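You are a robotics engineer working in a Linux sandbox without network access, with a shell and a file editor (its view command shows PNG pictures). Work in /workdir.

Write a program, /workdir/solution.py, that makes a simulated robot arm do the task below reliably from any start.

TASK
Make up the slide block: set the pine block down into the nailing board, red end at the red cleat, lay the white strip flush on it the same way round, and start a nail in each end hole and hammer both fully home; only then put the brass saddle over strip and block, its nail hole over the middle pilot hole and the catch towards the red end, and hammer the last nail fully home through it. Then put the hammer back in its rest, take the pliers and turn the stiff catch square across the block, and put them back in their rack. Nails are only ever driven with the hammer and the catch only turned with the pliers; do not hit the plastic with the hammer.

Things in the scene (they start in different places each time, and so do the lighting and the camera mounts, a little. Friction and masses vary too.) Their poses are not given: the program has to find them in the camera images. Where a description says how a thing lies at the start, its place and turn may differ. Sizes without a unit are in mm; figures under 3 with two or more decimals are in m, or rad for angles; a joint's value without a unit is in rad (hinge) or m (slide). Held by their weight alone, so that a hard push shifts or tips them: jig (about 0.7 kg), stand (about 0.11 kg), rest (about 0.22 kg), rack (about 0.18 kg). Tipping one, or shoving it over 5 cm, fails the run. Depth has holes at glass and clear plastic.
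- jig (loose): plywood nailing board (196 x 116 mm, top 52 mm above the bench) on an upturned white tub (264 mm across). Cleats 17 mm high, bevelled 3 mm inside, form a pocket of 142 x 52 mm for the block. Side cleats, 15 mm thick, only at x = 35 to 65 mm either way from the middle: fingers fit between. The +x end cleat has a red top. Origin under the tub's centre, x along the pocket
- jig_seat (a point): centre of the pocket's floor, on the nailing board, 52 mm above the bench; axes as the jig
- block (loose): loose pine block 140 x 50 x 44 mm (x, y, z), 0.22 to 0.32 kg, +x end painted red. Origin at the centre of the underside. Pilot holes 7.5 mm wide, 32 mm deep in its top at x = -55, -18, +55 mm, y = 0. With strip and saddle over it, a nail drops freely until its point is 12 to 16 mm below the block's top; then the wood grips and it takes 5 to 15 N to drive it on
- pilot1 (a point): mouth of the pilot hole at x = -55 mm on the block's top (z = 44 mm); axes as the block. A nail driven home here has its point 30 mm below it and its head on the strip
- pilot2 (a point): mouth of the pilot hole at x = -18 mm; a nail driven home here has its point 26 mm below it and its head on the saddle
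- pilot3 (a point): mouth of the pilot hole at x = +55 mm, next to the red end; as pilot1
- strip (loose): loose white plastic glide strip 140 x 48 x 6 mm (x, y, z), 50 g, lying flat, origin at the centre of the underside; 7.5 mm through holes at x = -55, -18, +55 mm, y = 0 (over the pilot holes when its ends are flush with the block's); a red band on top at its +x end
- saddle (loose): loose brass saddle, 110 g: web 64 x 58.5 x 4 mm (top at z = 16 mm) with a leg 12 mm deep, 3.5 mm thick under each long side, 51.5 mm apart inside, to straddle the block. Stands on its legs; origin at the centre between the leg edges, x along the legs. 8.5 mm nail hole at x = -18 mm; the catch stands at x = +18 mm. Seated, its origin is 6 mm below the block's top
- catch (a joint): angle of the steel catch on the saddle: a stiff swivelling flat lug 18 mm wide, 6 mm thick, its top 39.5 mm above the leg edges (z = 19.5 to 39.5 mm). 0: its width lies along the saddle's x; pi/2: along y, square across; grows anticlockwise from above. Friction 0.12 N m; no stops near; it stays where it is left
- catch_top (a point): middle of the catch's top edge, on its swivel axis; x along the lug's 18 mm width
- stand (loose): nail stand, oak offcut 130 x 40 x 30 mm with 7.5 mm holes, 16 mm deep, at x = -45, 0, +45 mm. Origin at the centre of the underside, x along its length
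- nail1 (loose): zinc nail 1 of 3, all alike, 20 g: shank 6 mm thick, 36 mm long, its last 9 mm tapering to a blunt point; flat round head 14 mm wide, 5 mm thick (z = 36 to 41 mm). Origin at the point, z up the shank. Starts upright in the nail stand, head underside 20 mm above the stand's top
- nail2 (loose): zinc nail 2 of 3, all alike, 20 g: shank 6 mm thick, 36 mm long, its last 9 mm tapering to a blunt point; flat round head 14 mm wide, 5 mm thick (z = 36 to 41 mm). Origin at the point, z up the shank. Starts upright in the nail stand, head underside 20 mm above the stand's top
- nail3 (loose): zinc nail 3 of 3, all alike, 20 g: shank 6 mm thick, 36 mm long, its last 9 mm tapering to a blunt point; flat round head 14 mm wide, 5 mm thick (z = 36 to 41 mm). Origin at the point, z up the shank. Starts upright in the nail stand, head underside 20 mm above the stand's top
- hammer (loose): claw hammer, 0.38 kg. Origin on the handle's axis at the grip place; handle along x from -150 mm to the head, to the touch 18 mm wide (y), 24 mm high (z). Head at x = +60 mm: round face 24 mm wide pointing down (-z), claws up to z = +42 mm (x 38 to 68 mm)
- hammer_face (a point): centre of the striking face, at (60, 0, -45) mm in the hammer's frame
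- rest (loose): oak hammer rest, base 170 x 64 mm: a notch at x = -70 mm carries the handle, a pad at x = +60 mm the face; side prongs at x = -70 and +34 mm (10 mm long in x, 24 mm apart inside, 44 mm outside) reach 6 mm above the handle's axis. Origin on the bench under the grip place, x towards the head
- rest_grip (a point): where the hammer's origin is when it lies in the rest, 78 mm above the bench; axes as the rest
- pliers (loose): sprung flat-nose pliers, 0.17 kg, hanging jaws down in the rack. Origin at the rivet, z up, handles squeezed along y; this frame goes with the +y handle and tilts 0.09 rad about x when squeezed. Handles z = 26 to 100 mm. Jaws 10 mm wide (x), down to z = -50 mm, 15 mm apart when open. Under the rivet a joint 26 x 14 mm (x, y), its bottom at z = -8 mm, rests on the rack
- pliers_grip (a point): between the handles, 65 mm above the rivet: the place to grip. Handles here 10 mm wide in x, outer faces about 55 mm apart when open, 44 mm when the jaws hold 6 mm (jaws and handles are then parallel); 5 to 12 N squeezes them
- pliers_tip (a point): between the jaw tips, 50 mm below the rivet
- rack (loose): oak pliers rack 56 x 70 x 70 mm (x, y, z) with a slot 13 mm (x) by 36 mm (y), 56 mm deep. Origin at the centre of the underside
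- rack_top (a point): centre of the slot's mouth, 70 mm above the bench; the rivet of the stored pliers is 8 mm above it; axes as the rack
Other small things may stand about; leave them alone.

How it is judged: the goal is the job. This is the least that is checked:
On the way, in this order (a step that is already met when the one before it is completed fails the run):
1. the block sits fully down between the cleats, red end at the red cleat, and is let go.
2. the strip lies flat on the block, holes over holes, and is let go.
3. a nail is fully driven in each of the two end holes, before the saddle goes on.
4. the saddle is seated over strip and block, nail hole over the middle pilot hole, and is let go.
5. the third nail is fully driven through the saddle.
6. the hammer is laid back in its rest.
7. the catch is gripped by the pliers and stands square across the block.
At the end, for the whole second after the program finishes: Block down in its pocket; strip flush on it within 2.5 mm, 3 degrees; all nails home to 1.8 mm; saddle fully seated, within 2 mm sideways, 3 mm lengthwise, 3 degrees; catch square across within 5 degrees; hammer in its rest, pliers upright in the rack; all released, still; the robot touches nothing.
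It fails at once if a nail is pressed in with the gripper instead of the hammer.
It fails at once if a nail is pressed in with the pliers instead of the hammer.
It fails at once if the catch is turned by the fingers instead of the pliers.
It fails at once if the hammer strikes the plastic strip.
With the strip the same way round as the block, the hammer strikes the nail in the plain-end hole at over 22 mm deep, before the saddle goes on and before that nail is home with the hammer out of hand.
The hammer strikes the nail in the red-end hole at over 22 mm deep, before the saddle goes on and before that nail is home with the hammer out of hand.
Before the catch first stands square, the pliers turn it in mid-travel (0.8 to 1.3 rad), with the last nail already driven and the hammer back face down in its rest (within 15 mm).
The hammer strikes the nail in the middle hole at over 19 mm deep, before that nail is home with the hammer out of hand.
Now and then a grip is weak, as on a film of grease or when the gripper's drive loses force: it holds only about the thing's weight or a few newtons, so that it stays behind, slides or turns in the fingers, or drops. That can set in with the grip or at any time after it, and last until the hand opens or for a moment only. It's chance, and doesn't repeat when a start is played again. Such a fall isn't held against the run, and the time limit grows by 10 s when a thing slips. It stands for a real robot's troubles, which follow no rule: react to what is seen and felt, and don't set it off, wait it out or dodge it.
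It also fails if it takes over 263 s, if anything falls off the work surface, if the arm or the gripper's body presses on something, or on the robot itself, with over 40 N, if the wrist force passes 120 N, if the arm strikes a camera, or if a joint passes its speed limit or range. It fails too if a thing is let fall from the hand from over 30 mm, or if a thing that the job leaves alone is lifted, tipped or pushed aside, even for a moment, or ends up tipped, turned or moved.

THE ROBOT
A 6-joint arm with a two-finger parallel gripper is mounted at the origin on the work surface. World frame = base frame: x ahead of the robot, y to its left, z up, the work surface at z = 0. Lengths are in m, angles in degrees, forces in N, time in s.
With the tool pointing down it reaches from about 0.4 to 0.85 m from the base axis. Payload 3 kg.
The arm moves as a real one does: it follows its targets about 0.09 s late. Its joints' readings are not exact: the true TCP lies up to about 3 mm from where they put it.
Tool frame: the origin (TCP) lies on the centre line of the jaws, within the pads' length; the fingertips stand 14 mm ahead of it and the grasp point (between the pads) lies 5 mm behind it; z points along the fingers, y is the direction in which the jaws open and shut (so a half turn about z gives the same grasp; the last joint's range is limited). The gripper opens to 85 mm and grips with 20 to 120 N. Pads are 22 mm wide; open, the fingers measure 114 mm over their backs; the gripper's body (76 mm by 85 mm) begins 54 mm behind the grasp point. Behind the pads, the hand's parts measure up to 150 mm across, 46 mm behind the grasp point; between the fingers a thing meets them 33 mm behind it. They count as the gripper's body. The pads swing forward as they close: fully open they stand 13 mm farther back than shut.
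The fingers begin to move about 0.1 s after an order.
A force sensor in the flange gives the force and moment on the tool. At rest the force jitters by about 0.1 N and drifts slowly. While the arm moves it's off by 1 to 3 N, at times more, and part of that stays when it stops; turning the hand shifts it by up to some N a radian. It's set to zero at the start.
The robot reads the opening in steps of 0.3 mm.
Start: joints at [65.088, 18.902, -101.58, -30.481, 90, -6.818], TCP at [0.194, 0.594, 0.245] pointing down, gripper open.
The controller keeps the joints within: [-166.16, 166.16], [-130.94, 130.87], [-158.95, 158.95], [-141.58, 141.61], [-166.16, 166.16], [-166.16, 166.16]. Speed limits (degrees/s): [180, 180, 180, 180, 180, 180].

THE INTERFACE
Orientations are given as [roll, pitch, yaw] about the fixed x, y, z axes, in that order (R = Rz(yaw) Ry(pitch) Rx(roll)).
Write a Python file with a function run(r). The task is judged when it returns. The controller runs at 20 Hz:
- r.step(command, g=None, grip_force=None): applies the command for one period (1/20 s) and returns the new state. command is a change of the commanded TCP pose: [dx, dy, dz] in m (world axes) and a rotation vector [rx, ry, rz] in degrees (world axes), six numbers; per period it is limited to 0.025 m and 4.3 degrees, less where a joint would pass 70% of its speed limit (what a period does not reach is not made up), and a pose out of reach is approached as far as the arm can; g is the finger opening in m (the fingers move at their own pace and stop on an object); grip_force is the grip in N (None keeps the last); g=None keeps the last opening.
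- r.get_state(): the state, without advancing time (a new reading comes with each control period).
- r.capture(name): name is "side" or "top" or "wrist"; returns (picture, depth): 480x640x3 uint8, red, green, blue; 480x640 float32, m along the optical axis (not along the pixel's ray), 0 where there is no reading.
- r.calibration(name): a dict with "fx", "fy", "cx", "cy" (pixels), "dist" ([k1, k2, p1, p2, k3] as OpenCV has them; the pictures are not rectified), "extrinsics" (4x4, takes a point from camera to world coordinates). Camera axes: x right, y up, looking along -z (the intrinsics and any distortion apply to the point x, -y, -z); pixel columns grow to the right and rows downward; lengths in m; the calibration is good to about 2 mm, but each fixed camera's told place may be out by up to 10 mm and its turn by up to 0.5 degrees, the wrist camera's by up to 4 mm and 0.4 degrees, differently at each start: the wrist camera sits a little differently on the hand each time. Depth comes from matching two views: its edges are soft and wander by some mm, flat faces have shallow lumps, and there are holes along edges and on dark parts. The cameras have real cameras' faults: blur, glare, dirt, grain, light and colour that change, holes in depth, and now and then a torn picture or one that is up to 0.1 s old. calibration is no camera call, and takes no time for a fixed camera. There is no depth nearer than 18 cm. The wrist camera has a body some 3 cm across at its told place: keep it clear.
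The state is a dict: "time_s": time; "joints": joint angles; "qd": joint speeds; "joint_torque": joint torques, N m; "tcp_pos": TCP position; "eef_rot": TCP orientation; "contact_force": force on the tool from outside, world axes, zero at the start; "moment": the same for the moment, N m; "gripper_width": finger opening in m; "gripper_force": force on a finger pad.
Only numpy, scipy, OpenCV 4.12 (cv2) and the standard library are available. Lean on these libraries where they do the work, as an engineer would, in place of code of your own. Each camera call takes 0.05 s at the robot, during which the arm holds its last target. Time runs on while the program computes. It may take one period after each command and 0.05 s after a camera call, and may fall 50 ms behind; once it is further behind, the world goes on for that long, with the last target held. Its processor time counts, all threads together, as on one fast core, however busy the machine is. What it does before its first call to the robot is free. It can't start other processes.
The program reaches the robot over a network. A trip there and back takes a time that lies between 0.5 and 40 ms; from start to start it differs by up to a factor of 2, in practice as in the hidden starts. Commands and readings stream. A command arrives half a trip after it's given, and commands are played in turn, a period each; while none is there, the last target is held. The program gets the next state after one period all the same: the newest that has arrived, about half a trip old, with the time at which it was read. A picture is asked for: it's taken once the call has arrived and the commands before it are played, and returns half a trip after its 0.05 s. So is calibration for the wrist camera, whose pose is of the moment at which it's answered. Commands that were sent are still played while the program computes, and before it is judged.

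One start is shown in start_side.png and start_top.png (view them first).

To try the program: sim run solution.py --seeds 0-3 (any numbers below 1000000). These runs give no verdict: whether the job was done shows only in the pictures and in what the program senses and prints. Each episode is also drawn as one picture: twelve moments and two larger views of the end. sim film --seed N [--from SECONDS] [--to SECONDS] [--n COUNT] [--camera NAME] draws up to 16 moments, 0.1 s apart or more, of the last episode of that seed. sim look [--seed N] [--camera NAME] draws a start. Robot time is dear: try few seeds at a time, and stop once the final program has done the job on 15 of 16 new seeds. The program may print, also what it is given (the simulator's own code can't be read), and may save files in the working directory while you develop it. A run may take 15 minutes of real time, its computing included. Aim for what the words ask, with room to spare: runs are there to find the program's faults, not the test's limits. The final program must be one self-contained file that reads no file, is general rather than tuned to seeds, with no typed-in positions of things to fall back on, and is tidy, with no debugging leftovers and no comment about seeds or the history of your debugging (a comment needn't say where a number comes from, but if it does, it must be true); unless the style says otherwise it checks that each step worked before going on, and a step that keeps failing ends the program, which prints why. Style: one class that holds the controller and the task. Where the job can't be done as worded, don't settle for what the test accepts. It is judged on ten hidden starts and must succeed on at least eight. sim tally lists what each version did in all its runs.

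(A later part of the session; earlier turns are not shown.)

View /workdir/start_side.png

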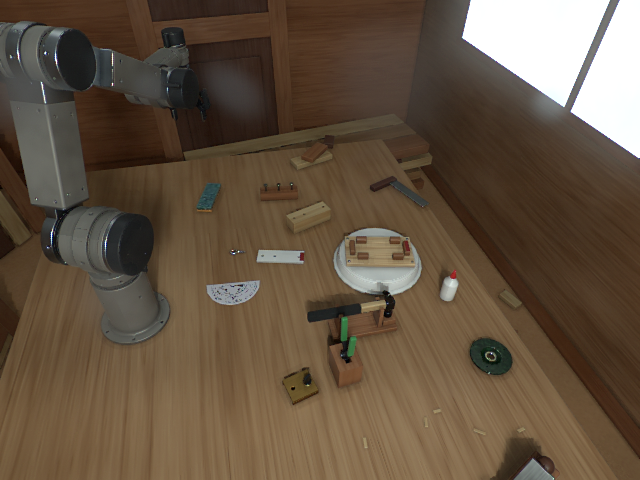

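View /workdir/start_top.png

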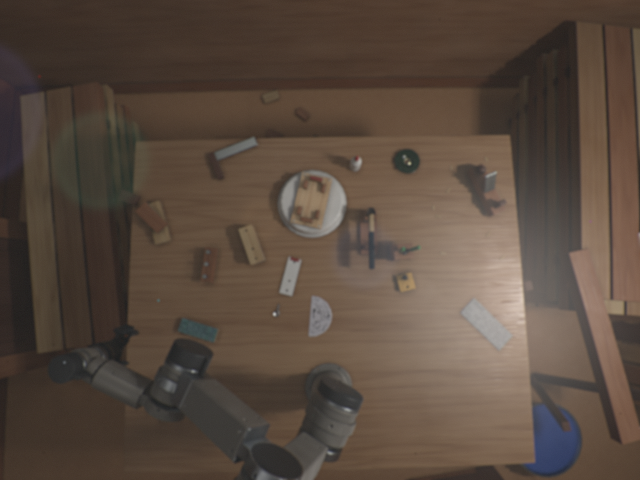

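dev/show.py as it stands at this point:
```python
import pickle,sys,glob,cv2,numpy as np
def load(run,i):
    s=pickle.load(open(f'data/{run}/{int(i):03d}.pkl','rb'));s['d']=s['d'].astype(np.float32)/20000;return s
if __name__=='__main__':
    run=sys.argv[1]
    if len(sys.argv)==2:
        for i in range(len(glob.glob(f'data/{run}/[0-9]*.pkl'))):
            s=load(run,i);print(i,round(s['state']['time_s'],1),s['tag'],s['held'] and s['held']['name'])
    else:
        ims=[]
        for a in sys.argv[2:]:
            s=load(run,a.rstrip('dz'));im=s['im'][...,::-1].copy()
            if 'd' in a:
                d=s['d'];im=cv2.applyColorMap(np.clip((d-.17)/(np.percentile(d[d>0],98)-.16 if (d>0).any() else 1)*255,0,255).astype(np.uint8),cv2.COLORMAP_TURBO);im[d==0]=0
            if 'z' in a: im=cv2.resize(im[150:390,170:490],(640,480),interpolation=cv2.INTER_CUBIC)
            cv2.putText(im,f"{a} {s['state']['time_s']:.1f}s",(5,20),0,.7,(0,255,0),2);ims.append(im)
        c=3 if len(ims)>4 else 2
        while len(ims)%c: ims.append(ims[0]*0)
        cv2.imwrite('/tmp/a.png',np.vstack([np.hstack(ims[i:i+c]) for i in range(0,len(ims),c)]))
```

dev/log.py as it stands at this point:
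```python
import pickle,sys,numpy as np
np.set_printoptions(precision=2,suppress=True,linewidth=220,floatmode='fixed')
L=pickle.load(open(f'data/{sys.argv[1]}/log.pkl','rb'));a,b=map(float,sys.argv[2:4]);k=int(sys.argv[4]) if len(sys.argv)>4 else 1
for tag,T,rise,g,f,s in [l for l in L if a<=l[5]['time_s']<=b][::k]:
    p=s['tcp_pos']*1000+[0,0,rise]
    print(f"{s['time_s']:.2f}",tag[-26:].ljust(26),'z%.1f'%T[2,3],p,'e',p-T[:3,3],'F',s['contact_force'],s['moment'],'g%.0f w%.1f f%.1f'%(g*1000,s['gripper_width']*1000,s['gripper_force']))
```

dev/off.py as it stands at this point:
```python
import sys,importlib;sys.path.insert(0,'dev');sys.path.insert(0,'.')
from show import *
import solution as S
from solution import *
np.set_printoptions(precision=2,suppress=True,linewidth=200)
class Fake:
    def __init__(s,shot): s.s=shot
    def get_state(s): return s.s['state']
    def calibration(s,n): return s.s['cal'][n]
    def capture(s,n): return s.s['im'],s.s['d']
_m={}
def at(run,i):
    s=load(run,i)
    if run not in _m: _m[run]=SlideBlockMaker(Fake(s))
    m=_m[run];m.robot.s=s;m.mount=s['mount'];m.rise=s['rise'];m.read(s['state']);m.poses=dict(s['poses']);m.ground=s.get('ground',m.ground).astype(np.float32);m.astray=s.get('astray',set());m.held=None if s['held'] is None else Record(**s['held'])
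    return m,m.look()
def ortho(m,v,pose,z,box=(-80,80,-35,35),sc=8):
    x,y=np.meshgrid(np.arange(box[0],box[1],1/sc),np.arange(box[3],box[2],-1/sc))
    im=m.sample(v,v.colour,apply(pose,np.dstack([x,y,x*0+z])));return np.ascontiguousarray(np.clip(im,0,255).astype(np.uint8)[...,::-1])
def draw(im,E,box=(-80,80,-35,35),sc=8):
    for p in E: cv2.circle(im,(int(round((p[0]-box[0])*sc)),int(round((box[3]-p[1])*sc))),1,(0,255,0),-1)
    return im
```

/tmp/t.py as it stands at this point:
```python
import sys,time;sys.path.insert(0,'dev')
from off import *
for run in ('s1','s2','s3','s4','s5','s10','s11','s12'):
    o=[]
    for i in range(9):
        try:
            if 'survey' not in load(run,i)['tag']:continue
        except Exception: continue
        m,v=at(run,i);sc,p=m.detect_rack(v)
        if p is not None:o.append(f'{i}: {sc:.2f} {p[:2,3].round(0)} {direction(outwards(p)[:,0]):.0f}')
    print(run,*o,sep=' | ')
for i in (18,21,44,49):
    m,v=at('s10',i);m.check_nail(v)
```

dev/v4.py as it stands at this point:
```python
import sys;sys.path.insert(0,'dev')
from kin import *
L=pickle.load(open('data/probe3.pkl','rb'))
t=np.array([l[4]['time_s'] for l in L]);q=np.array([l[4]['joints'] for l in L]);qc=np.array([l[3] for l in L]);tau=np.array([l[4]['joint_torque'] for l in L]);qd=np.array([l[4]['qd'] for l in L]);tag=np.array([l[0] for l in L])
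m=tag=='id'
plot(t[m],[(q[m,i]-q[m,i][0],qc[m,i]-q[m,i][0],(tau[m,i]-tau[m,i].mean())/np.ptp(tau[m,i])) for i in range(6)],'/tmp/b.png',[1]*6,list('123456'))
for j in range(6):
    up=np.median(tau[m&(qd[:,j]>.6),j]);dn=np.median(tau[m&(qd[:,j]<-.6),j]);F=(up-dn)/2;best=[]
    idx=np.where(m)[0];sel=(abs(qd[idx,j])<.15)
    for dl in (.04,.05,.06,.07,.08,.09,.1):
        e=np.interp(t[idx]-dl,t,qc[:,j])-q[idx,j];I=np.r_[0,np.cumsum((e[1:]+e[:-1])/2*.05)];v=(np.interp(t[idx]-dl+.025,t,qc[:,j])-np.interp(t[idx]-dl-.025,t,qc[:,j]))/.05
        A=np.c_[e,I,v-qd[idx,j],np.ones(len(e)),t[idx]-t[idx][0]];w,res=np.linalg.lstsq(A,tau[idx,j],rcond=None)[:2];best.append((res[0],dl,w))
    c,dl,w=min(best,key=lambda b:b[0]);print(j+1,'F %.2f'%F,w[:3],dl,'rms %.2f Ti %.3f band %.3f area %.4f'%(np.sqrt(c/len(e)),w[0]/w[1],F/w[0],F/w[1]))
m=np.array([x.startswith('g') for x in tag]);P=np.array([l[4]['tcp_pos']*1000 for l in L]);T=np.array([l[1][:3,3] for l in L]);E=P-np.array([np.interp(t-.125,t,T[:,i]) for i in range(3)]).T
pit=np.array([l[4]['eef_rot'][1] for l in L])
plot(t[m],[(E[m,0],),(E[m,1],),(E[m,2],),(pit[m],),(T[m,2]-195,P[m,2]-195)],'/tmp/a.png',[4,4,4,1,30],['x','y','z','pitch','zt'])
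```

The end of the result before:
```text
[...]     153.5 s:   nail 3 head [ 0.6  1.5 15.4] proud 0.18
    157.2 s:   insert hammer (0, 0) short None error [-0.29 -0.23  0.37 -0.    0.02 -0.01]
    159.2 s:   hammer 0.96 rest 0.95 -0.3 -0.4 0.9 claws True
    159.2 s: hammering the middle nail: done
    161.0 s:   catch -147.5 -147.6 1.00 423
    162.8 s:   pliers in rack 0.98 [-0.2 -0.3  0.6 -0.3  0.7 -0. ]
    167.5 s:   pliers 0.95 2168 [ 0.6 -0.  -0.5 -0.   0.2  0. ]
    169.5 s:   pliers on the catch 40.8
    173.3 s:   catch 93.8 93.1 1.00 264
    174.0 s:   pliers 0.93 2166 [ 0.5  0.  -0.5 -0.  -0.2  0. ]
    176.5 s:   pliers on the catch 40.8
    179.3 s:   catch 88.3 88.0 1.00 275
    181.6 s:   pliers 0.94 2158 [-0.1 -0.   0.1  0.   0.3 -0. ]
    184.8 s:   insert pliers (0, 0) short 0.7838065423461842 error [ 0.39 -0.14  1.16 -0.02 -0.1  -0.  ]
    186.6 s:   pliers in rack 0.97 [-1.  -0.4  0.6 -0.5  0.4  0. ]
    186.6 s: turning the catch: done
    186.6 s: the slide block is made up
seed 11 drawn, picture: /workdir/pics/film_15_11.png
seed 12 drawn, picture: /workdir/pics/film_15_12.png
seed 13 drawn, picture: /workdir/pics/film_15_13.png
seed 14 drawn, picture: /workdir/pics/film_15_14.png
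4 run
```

```bash
cd /workdir && grep -E "^seed|hammer neck|turned in" /tmp/out.txt | awk '/neck/{printf "%s:%s/%s(%s,%s) ",$1,$5,$7,$8,$9;next}{print "\n"$0}' | cut -c1-900; for s in s11 s12 s13 s14; do python3 dev/show.py $s | grep -E "saddle$|catch_angle" | sed 's/<genexpr>.attempt.//' | tr '\n' ';'; echo; done
```

```text

seed 11: ran (174.86 s, 1.1 s of it while the program computed)
57.4:45.6/45.6(0.18,0.18) 58.0:45.6/45.6(0.19,0.19) 59.6:45.6/45.6(0.21,0.21) 60.3:45.6/45.6(0.21,0.21) 61.0:45.6/45.6(0.21,0.21) 61.7:45.6/45.6(0.21,0.21) 63.8:45.6/45.6(0.20,0.20) 64.5:45.6/45.6(0.19,0.19) 65.2:45.6/45.6(0.20,0.20) 65.9:45.6/45.6(0.20,0.20) 68.9:45.6/45.6(0.23,0.23) 99.8:45.4/45.4(0.18,0.18) 100.3:45.4/48.4(0.01,0.16) 
    100.3 s: hammering the middle nail: the hammer has turned in the fingers
129.6:45.4/45.4(0.18,0.18) 130.1:45.4/45.4(0.18,0.18) 132.2:45.4/45.2(0.20,0.20) 132.9:45.4/45.2(0.20,0.20) 135.8:45.4/45.2(0.21,0.21) 
seed 12: ran (138.54 s, 0.39 s of it while the program computed)
58.7:47.2/47.2(0.16,0.16) 59.3:47.2/49.8(0.01,0.21) 
     59.3 s: hammering the end nails: the hammer has turned in the fingers
63.8:47.0/47.0(0.20,0.20) 64.3:47.0/47.0(0.21,0.21) 66.0:47.0/47.0(0.23,0.23) 66.7:47.0/47.0(0.26,0.26) 67.4:47.0/47.0(0.26,0.26) 68.1:47.0/47.0(0.26,0.26) 70.1:47.0/47.0(0.25,0.25) 70.8:47.0/47.0(0.29,0.29) 71.5:47.0/47.0(0.31,0.31) 72.2:47.0/47.0(0.26,0.26) 74.6:47.0/47.0(0.21,0.21) 105.2:47.0/47.0(0.18,0.18) 105.7:47.0/47.2(0.22,0.22) 107.4:47.0/47.2(0.25,0.25) 108.0:47.0/47.2(0.26,0.26) 110.4:47.0/48.6(0.00,0.27) 
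    110.4 s: hammering the middle nail: the hammer has turned in the fingers

seed 13: ran (144.9 s, 0.23 s of it while the program computed)
59.0:47.4/47.4(0.31,0.31) 59.5:47.4/47.4(0.32,0.32) 61.2:47.4/47.4(0.35,0.35) 61.9:47.4/47.4(0.33,0.33) 62.6:47.4/47.4(0.30,0.30) 63.3:47.4/47.4(0.32,0.32) 65.4:47.4/47.4(0.36,0.36) 66.1:47.4/47.4(0.37,0.37) 66.8:47.4/47.4(0.36,0.36) 67.5:47.4/47.4(0.37,0.37) 69.8:47.4/47.4(0.34,0.34) 101.2:47.6/47.6(0.28,0.28) 101.8:47.6/47.6(0.29,0.29) 103.3:47.6/49.0(0.01,0.36) 
    103.3 s: hammering the middle nail: the hammer has turned in the fingers
112.8:47.6/47.6(0.24,0.24) 113.4:47.6/47.6(0.27,0.27) 114.9:47.6/47.6(0.31,0.31) 115.6:47.6/47.6(0.31,0.31) 116.3:47.6/47.6(0.30,0.30) 118.6:47.6/47.6(0.30,0.30) 
seed 14: ran (188.19 s, 1.4 s of it while the program computed)
58.5:46.2/46.2(0.21,0.21) 59.0:46.2/46.2(0.24,0.24) 61.2:46.2/46.2(0.14,0.14) 61.9:46.2/46.2(0.13,0.13) 62.5:46.2/46.2(0.14,0.14) 63.2:46.2/46.0(0.14,0.14) 65.3:46.2/46.2(0.23,0.23) 66.0:46.2/46.2(0.20,0.20) 66.7:46.2/46.2(0.20,0.20) 67.3:46.2/46.2(0.19,0.19) 69.9:46.2/46.2(0.22,0.22) 136.6:46.6/46.6(0.20,0.20) 137.1:46.6/46.6(0.19,0.19) 139.1:46.6/49.6(0.01,0.14) 
    139.1 s: hammering the middle nail: the hammer has turned in the fingers
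149.1:46.4/46.4(0.19,0.19) 149.6:46.4/46.4(0.22,0.22) 151.6:46.4/46.4(0.14,0.14) 152.2:46.4/46.4(0.14,0.14) 154.9:46.4/46.4(0.24,0.24) 
seed 11 drawn, picture: /workdir/pics/film_15_11.png

seed 12 drawn, picture: /workdir/pics/film_15_12.png

seed 13 drawn, picture: /workdir/pics/film_15_13.png

seed 14 drawn, picture: /workdir/pics/film_15_14.png
39 79.2 place_saddle/pick/check_grip/look saddle;40 81.1 place_saddle/insert/check_grip/look saddle;64 141.8 turn_catch/catch_angle/look_at/look None;67 155.4 turn_catch/catch_angle/look pliers;69 161.0 turn_catch/catch_angle/look pliers;71 166.5 turn_catch/catch_angle/look pliers;
42 84.8 place_saddle/pick/check_grip/look saddle;43 86.8 place_saddle/insert/check_grip/look saddle;57 118.6 turn_catch/catch_angle/look_at/look None;60 130.4 turn_catch/catch_angle/look pliers;
39 80.5 place_saddle/pick/check_grip/look saddle;40 82.9 place_saddle/insert/check_grip/look saddle;59 124.4 turn_catch/catch_angle/look_at/look None;62 136.3 turn_catch/catch_angle/look pliers;
40 80.4 place_saddle/pick/check_grip/look saddle;41 83.2 place_saddle/insert/check_grip/look saddle;48 104.7 place_saddle/pick/check_grip/look saddle;49 105.2 place_saddle/insert/check_grip/look saddle;56 117.0 place_saddle/pick/check_grip/look saddle;57 117.4 place_saddle/insert/check_grip/look saddle;75 161.0 turn_catch/catch_angle/look_at/look None;78 173.3 turn_catch/catch_angle/look pliers;80 179.3 turn_catch/catch_angle/look pliers;
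```

```bash
cd /workdir && cat > dev/padf.py <<'E'
import pickle,sys,numpy as np,cv2
rows=[]
for run in sys.argv[1:]:
    L=pickle.load(open(f'data/{run}/log.pkl','rb'))
    im=np.full((260,1900,3),255,np.uint8);T=L[-1][5]['time_s']
    def pl(f,col,sc):
        cv2.polylines(im,[np.array([[l[5]['time_s']/T*1890,255-f(l)*sc] for l in L]).astype(np.int32)],False,col,1)
    for t in range(0,int(T),10): cv2.line(im,(int(t/T*1890),0),(int(t/T*1890),260),(220,220,220));cv2.putText(im,str(t),(int(t/T*1890),12),0,.4,(0,0,0))
    pl(lambda l:l[5]['gripper_force'],(0,0,255),2);pl(lambda l:l[5]['gripper_width']*1000,(255,0,0),2);pl(lambda l:np.linalg.norm(l[5]['contact_force']),(0,150,0),2)
    cv2.putText(im,run,(5,40),0,.7,(0,0,0),2);rows.append(im)
cv2.imwrite('/tmp/b.png',np.vstack(rows))
E
python3 dev/padf.py s11 s12 s13 s14; python3 dev/log.py s12 58.6 59.5 1 | cut -c1-200;  python3 dev/log.py s13 101.7 103.4 2| cut -c1-200; python3 dev/show.py s14 40 41 48 49
```

View /tmp/b.png

View /tmp/a.png

```text
58.64 /take_hammer/grasp/fingers z78.0 [ 454.16 -130.95   78.00] e [-0.05  0.04  0.00] F [-3.78  0.89 14.98] [-0.48  0.57 -0.57] g4 w17.1 f58.5
58.69 /take_hammer/grasp/fingers z78.0 [ 454.31 -131.08   78.20] e [ 0.10 -0.08  0.20] F [-2.68  0.16  5.09] [-0.35  0.48  0.02] g4 w16.0 f107.1
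58.74 /take_hammer/grasp/fingers z78.0 [ 454.32 -131.05   78.22] e [ 0.11 -0.06  0.22] F [-2.61  0.50  5.18] [-0.37  0.49  0.03] g4 w16.0 f107.1
58.89 ke_hammer/lift/move/follow z78.9 [ 454.19 -130.99   78.05] e [-0.02  0.00 -0.83] F [1.20 0.99 1.58] [-0.36 -0.35 -0.01] g4 w17.1 f45.5
58.94 ke_hammer/lift/move/follow z81.1 [ 453.68 -130.77   77.43] e [-0.53  0.23 -3.68] F [ 0.24 -0.36  1.76] [-0.55 -0.19 -0.02] g4 w17.7 f14.8
58.99 ke_hammer/lift/move/follow z84.0 [ 453.27 -130.57   77.58] e [-0.94  0.43 -6.42] F [ 0.14  0.63 -1.47] [-0.31 -0.05 -0.02] g4 w17.7 f12.4
59.04 ke_hammer/lift/move/follow z86.9 [ 453.17 -130.53   79.33] e [-1.04  0.47 -7.56] F [ 0.24  0.77 -0.96] [-0.38 -0.05 -0.03] g4 w17.7 f11.6
59.09 ke_hammer/lift/move/follow z89.1 [ 453.42 -130.61   81.93] e [-0.79  0.39 -7.18] F [ 0.53  1.97 -0.99] [-0.11  0.02 -0.03] g4 w17.7 f10.6
59.14 ke_hammer/lift/move/follow z90.0 [ 453.78 -130.75   84.96] e [-0.43  0.24 -5.04] F [-0.41  2.66 -0.44] [0.09 0.01 0.08] g4 w17.7 f9.6
59.19 t/hammer_nails/take_hammer z90.0 [ 454.00 -130.87   87.60] e [-0.21  0.13 -2.40] F [0.18 3.34 0.20] [0.16 0.06 0.08] g4 w17.7 f8.8
59.24 t/hammer_nails/take_hammer z90.0 [ 454.24 -131.01   89.39] e [ 0.03 -0.01 -0.61] F [-0.36  3.18  0.44] [0.23 0.03 0.09] g4 w17.7 f8.4
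59.29 t/hammer_nails/take_hammer z90.0 [ 454.39 -131.05   90.17] e [ 0.18 -0.05  0.17] F [-0.02  3.15 -0.52] [0.21 0.06 0.06] g4 w17.7 f10.8
59.44 t_aside/return_hammer/feel z88.8 [ 454.45 -131.07   90.43] e [0.39 0.04 1.63] F [-0.55  3.11 -1.05] [0.21 0.07 0.08] g4 w17.7 f11.7
59.49 t_aside/return_hammer/feel z87.6 [ 454.45 -131.10   90.46] e [0.54 0.12 2.86] F [-0.98  3.04  0.41] [0.24 0.18 0.08] g4 w17.4 f24.2
101.70 t/hammer_nails/take_hammer z90.0 [ 391.89 -188.75   89.58] e [ 0.09 -0.03 -0.42] F [ 3.42  3.66 -3.46] [-0.02  0.09 -0.11] g4 w16.0 f107.5
101.88 wing_over/lift/move/follow z92.3 [ 392.05 -188.86   90.40] e [ 0.25 -0.15 -1.90] F [ 3.59  3.79 -4.53] [ 0.01  0.11 -0.11] g4 w16.0 f107.5
101.97 wing_over/lift/move/follow z107.8 [ 392.02 -188.84   92.76] e [  0.22  -0.12 -15.05] F [ 3.17  3.80 -5.44] [ 0.01  0.14 -0.12] g4 w16.0 f107.5
102.08 wing_over/lift/move/follow z131.2 [ 391.79 -188.68  105.25] e [ -0.00   0.04 -25.97] F [ 2.49  2.78 -5.37] [ 0.00  0.13 -0.10] g4 w16.0 f107.5
102.17 wing_over/lift/move/follow z154.6 [ 391.87 -188.73  126.81] e [  0.07  -0.01 -27.83] F [ 4.26  4.15 -4.65] [-0.00  0.12 -0.10] g4 w16.0 f107.5
102.28 wing_over/lift/move/follow z170.1 [ 391.97 -188.79  150.11] e [  0.17  -0.07 -20.02] F [ 3.14  3.88 -3.66] [ 0.00  0.13 -0.12] g4 w16.0 f107.5
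102.38 ls/drive/swing_over/follow z172.6 [ 391.92 -188.76  166.99] e [-1.59 -0.79 -5.63] F [ 3.23  3.01 -3.21] [-0.01  0.10 -0.09] g4 w16.0 f107.5
102.47 ls/drive/swing_over/follow z173.8 [ 393.24 -187.52  170.71] e [-12.78  -5.37  -3.13] F [ 2.25  3.32 -4.75] [ 0.03  0.23 -0.09] g4 w16.0 f107.5
102.58 ls/drive/swing_over/follow z175.7 [ 404.25 -182.87  173.64] e [-23.65 -12.31  -2.03] F [ 3.28  1.66 -2.48] [-0.08  0.09 -0.11] g4 w16.0 f102.5
102.67 ls/drive/swing_over/follow z177.5 [ 424.44 -172.56  176.27] e [-31.20 -19.46  -1.18] F [ 2.47  2.46 -3.94] [-0.07  0.22 -0.11] g4 w16.0 f109.9
102.78 ls/drive/swing_over/follow z178.7 [ 451.22 -156.44  178.89] e [-34.42 -26.13   0.23] F [ 2.84  1.14 -2.85] [-0.07  0.18 -0.08] g4 w16.0 f109.9
102.88 ls/drive/swing_over/follow z179.1 [ 480.79 -134.80  180.82] e [-33.55 -30.80   1.75] F [ 4.20  3.46 -2.58] [-0.04  0.14 -0.12] g4 w16.0 f109.9
102.97 ls/drive/swing_over/follow z178.8 [ 509.71 -109.22  181.83] e [-29.03 -31.82   3.06] F [ 3.21  3.06 -3.00] [-0.01  0.09 -0.10] g4 w16.0 f109.9
103.08 ls/drive/swing_over/follow z178.1 [534.81 -82.65 181.96] e [-21.77 -27.80   3.87] F [ 4.64  2.74 -3.61] [ 0.05  0.04 -0.09] g4 w16.0 f109.9
103.17 ls/drive/swing_over/follow z177.5 [553.67 -59.08 181.49] e [-12.57 -17.75   3.96] F [ 3.94  4.61 -3.98] [ 0.14  0.03 -0.10] g4 w16.0 f109.9
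103.28 attempt/hammer_nails/drive z177.4 [564.61 -43.82 180.98] e [-2.92 -4.38  3.53] F [ 4.88  3.74 -2.46] [ 0.19  0.02 -0.07] g4 w16.0 f109.9
```

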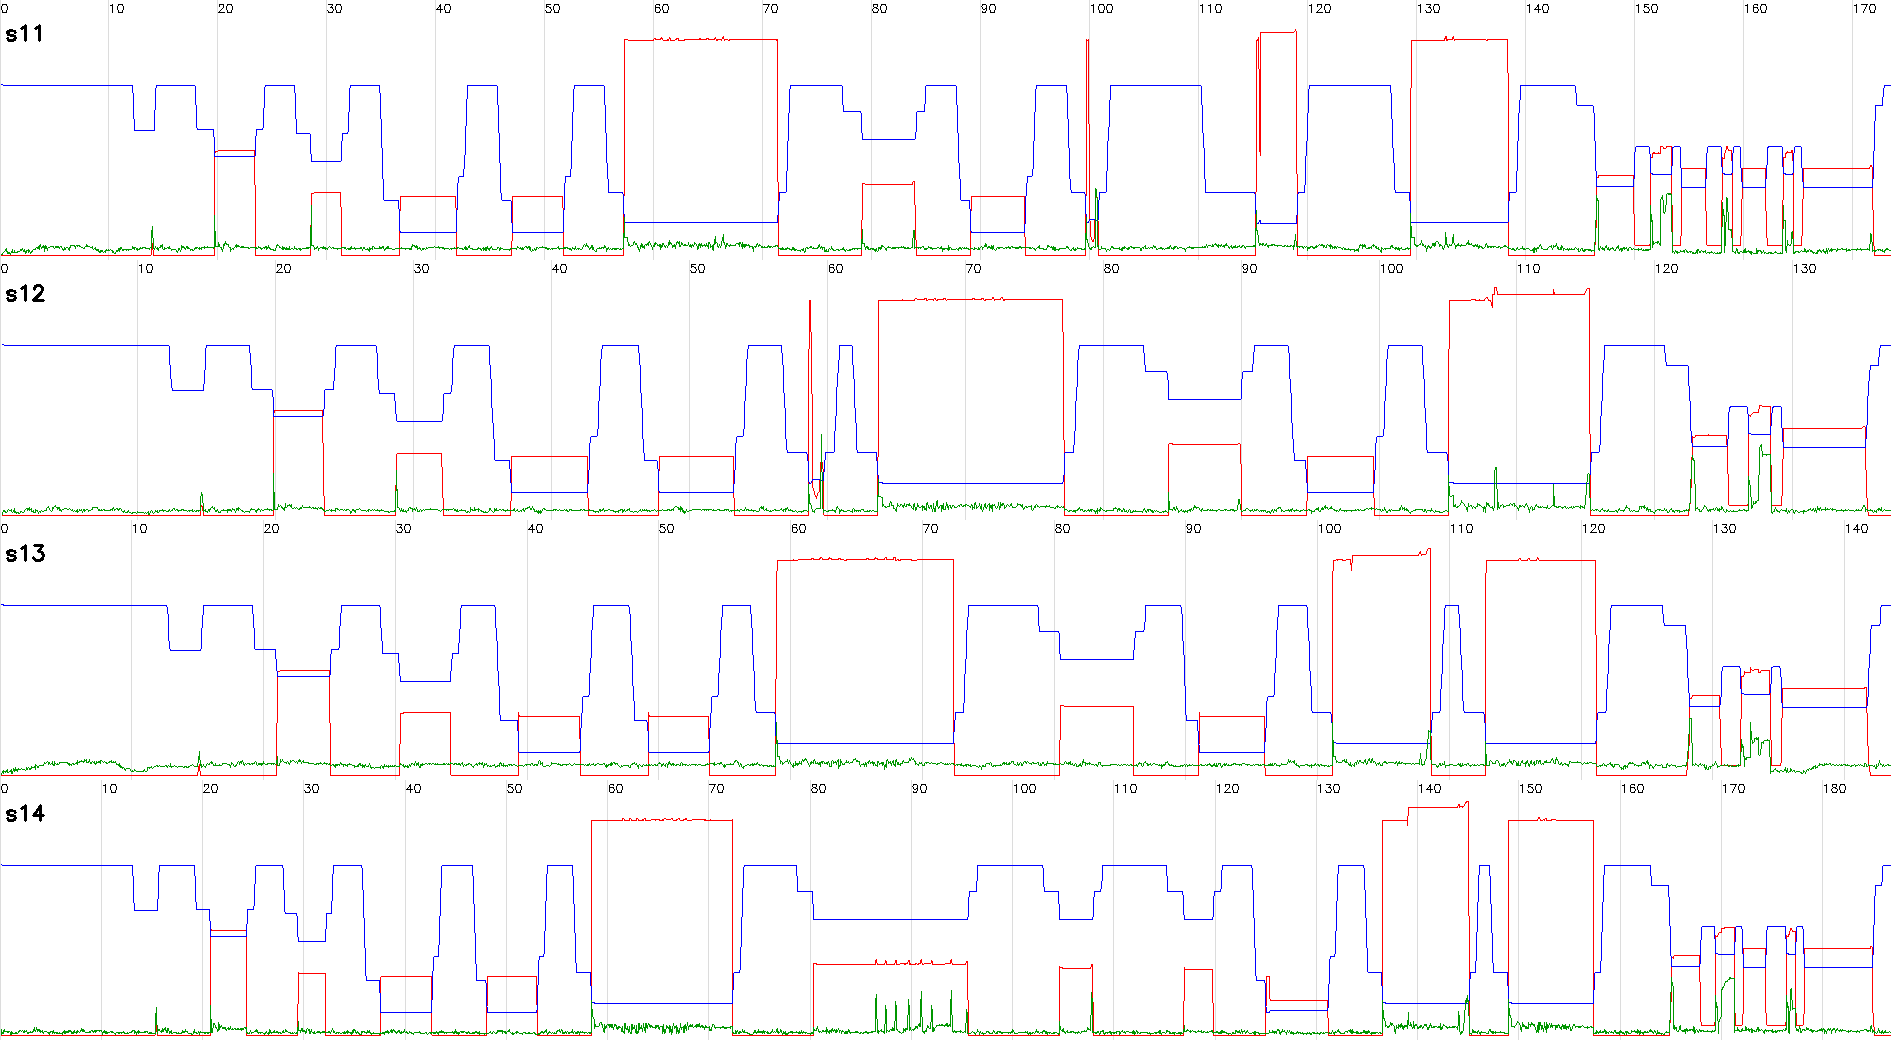

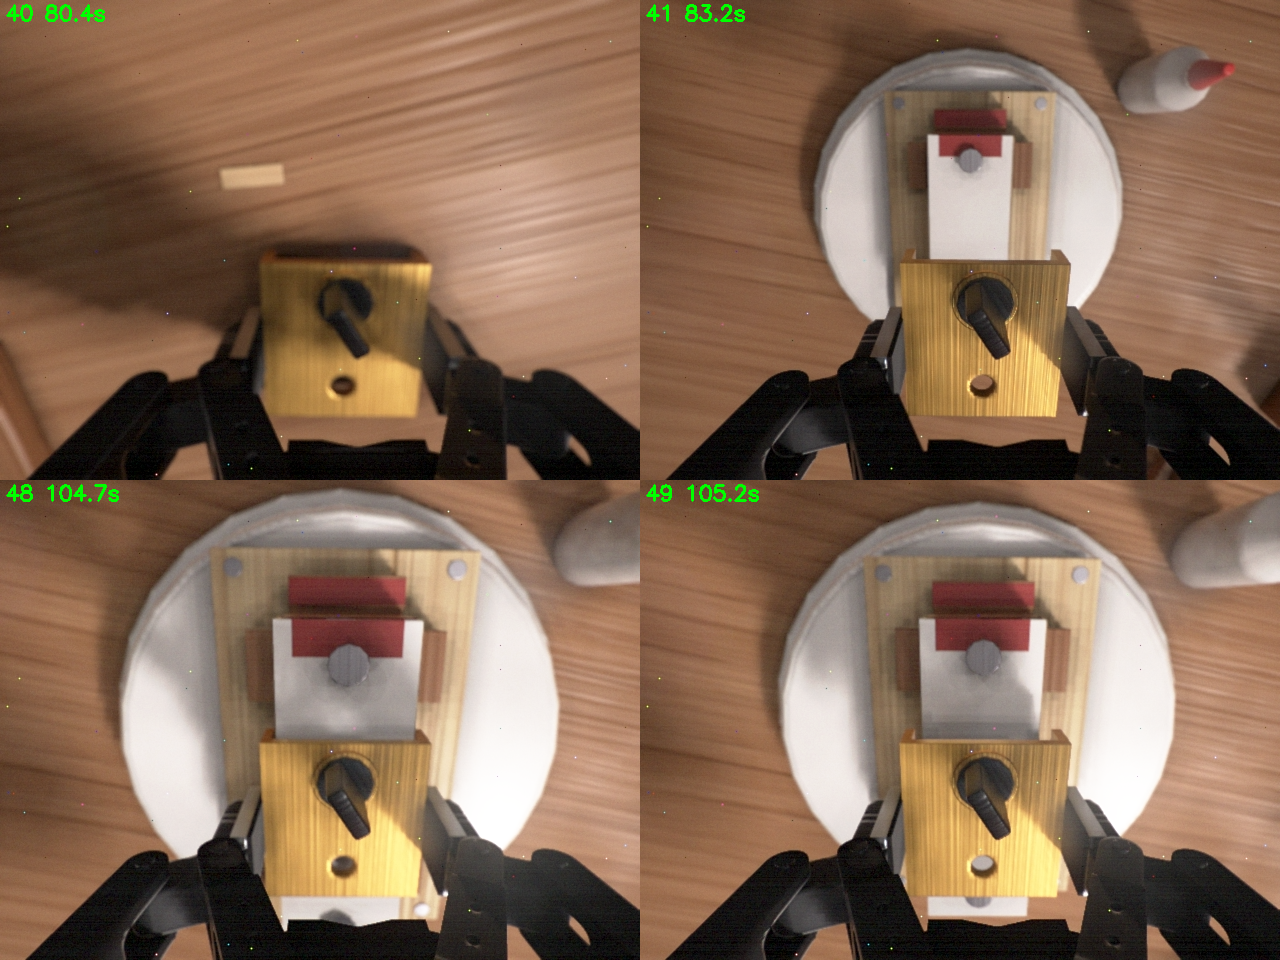

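```bash
cd /workdir && cat > /tmp/t.py <<'E'
import sys,time,glob,pickle;sys.path.insert(0,'dev')
from off import *
def shots(run): return [load(run,i) for i in range(len(glob.glob(f'data/{run}/[0-9]*.pkl')))]
for run in ('s10','s11','s12','s13','s14'):
    S_=shots(run)
    for i,s in enumerate(S_):
        if s['held'] and s['held']['name'] in ('block','strip','saddle') and 'pick/' in s['tag']:
            n=s['held']['name'];p0=s['held']['pose'];p1=S_[i+1]['held']['pose']
            thing=THINGS[n];edges=np.vstack([thing.edges, thing.holes]);x,y,_=apply(p0,edges[:,:3]).T
            E=edges[(x<thing.size[0]/2-1)&((x > 14) | ((x > -35) & (abs(y) < thing.width / 2 - 7)))]
            o=[]
            for k in (i,i+1):
                m,v=at(run,k);p,sh=m.fit_edges(v,v.hand@p0,E,(3,2,1.5),True);o.append(f'{offset(v.hand@p0,p)[[0,1,5]]} {sh:.2f}')
            print(run,n,'used',offset(p0,p1)[[0,1,5]],*o)
    for i,s in enumerate(S_):
        if 'catch_angle' in s['tag']:
            m,v=at(run,i);sad,_=m.measure(v,'saddle',m.poses['saddle']);print('   saddle in jig',offset(m.poses['jig'],sad)[[0,1,5]])
    L=pickle.load(open(f'data/{run}/log.pkl','rb'));jy=direction(S_[-1]['poses']['jig'][:,0])
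    print('   hand',[(round(direction(b[1][:,0])-jy,1)) for a,b in zip(L,L[1:]) if a[0].endswith('twist/follow')!=b[0].endswith('twist/follow')])
E
python3 /tmp/t.py
```

```text
s10 block used [ 0.36 -0.27  0.33] [ 0.49 -0.38  0.47] 0.77 [ 0.44 -0.19 -0.03] 0.86
s10 strip used [-0.22 -0.14  0.16] [ 0.53 -0.33  0.4 ] 0.83 [ 0.64 -0.24  0.23] 0.82
s10 saddle used [ 1.15 -0.25 -0.68] [ 0.79 -0.37  0.62] 0.92 [ 0.49 -0.22  0.28] 0.83
   saddle in jig [-0.71  0.51 -0.74]
   saddle in jig [ 0.58 -0.08  1.69]
   saddle in jig [1.83 0.01 1.72]
   hand [np.float64(32.4), np.float64(91.5), np.float64(87.0), np.float64(93.9)]
s11 block used [-0.12  0.92  0.25] [-0.    0.93  0.25] 0.81 [0.07 0.86 0.24] 0.81
s11 strip used [-0.16  0.92  0.25] [0.2  0.84 0.36] 0.83 [0.56 0.87 0.26] 0.78
s11 saddle used [-0.45  1.    0.4 ] [-0.42  0.97  0.71] 0.89 [-0.51  1.03  0.2 ] 0.83
   saddle in jig [-0.31 -0.22 -0.99]
   saddle in jig [-0.56 -0.78  1.01]
   saddle in jig [-1.54 -0.33 -0.57]
   saddle in jig [-1.5  -0.81  1.1 ]
   hand [np.float64(25.0), np.float64(95.2), np.float64(95.4), np.float64(84.8), np.float64(85.2), np.float64(95.2)]
s12 block used [ 0.68 -0.11  0.19] [ 0.71 -0.08  0.13] 0.75 [ 0.55 -0.38  0.57] 0.88
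s12 strip used [ 0.33 -0.07  0.37] [ 0.37 -0.07  0.37] 0.95 [ 0.29 -0.14  0.31] 0.84
s12 saddle used [ 0.63  0.21 -0.44] [ 0.46  0.18 -0.13] 0.89 [1.01 0.12 0.01] 0.91
   saddle in jig [-1.93  0.21 -0.33]
   saddle in jig [-1.52 -0.13  1.27]
   hand [np.float64(42.2), np.float64(95.2)]
s13 block used [0.28 0.58 0.16] [0.55 0.55 0.2 ] 0.88 [0.33 0.14 0.44] 0.66
s13 strip used [0.27 0.59 0.24] [0.51 0.53 0.3 ] 0.93 [0.82 0.49 0.35] 0.85
s13 saddle used [0.96 0.63 0.24] [1.29 0.43 0.32] 0.92 [ 0.72  0.87 -0.22] 0.97
   saddle in jig [-0.75 -0.07 -1.  ]
   saddle in jig [ 0.72 -0.38  1.25]
   hand [np.float64(14.4), np.float64(95.2)]
s14 block used [ 0.24 -0.05  0.38] [ 0.42 -0.04  0.36] 0.95 [ 0.49 -0.08  0.29] 0.95
s14 strip used [0.07 0.02 0.33] [ 0.39 -0.08  0.46] 0.88 [0.48 0.08 0.2 ] 0.88
s14 saddle used [ 0.73  0.13 -0.04] [0.86 0.03 0.24] 0.92 [ 0.69  0.28 -0.23] 0.82
s14 saddle used [0.33 0.13 0.21] [0.33 0.14 0.12] 0.78 [0.26 0.18 0.15] 0.88
s14 saddle used [0.36 0.21 0.27] [0.3  0.21 0.29] 0.82 [0.42 0.25 0.29] 0.89
   saddle in jig [-0.52  0.6  -1.12]
   saddle in jig [ 1.1  -0.04  0.72]
   saddle in jig [ 1.11  0.34 -1.55]
   hand [np.float64(31.6), np.float64(95.2), np.float64(93.8), np.float64(84.8)]
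```

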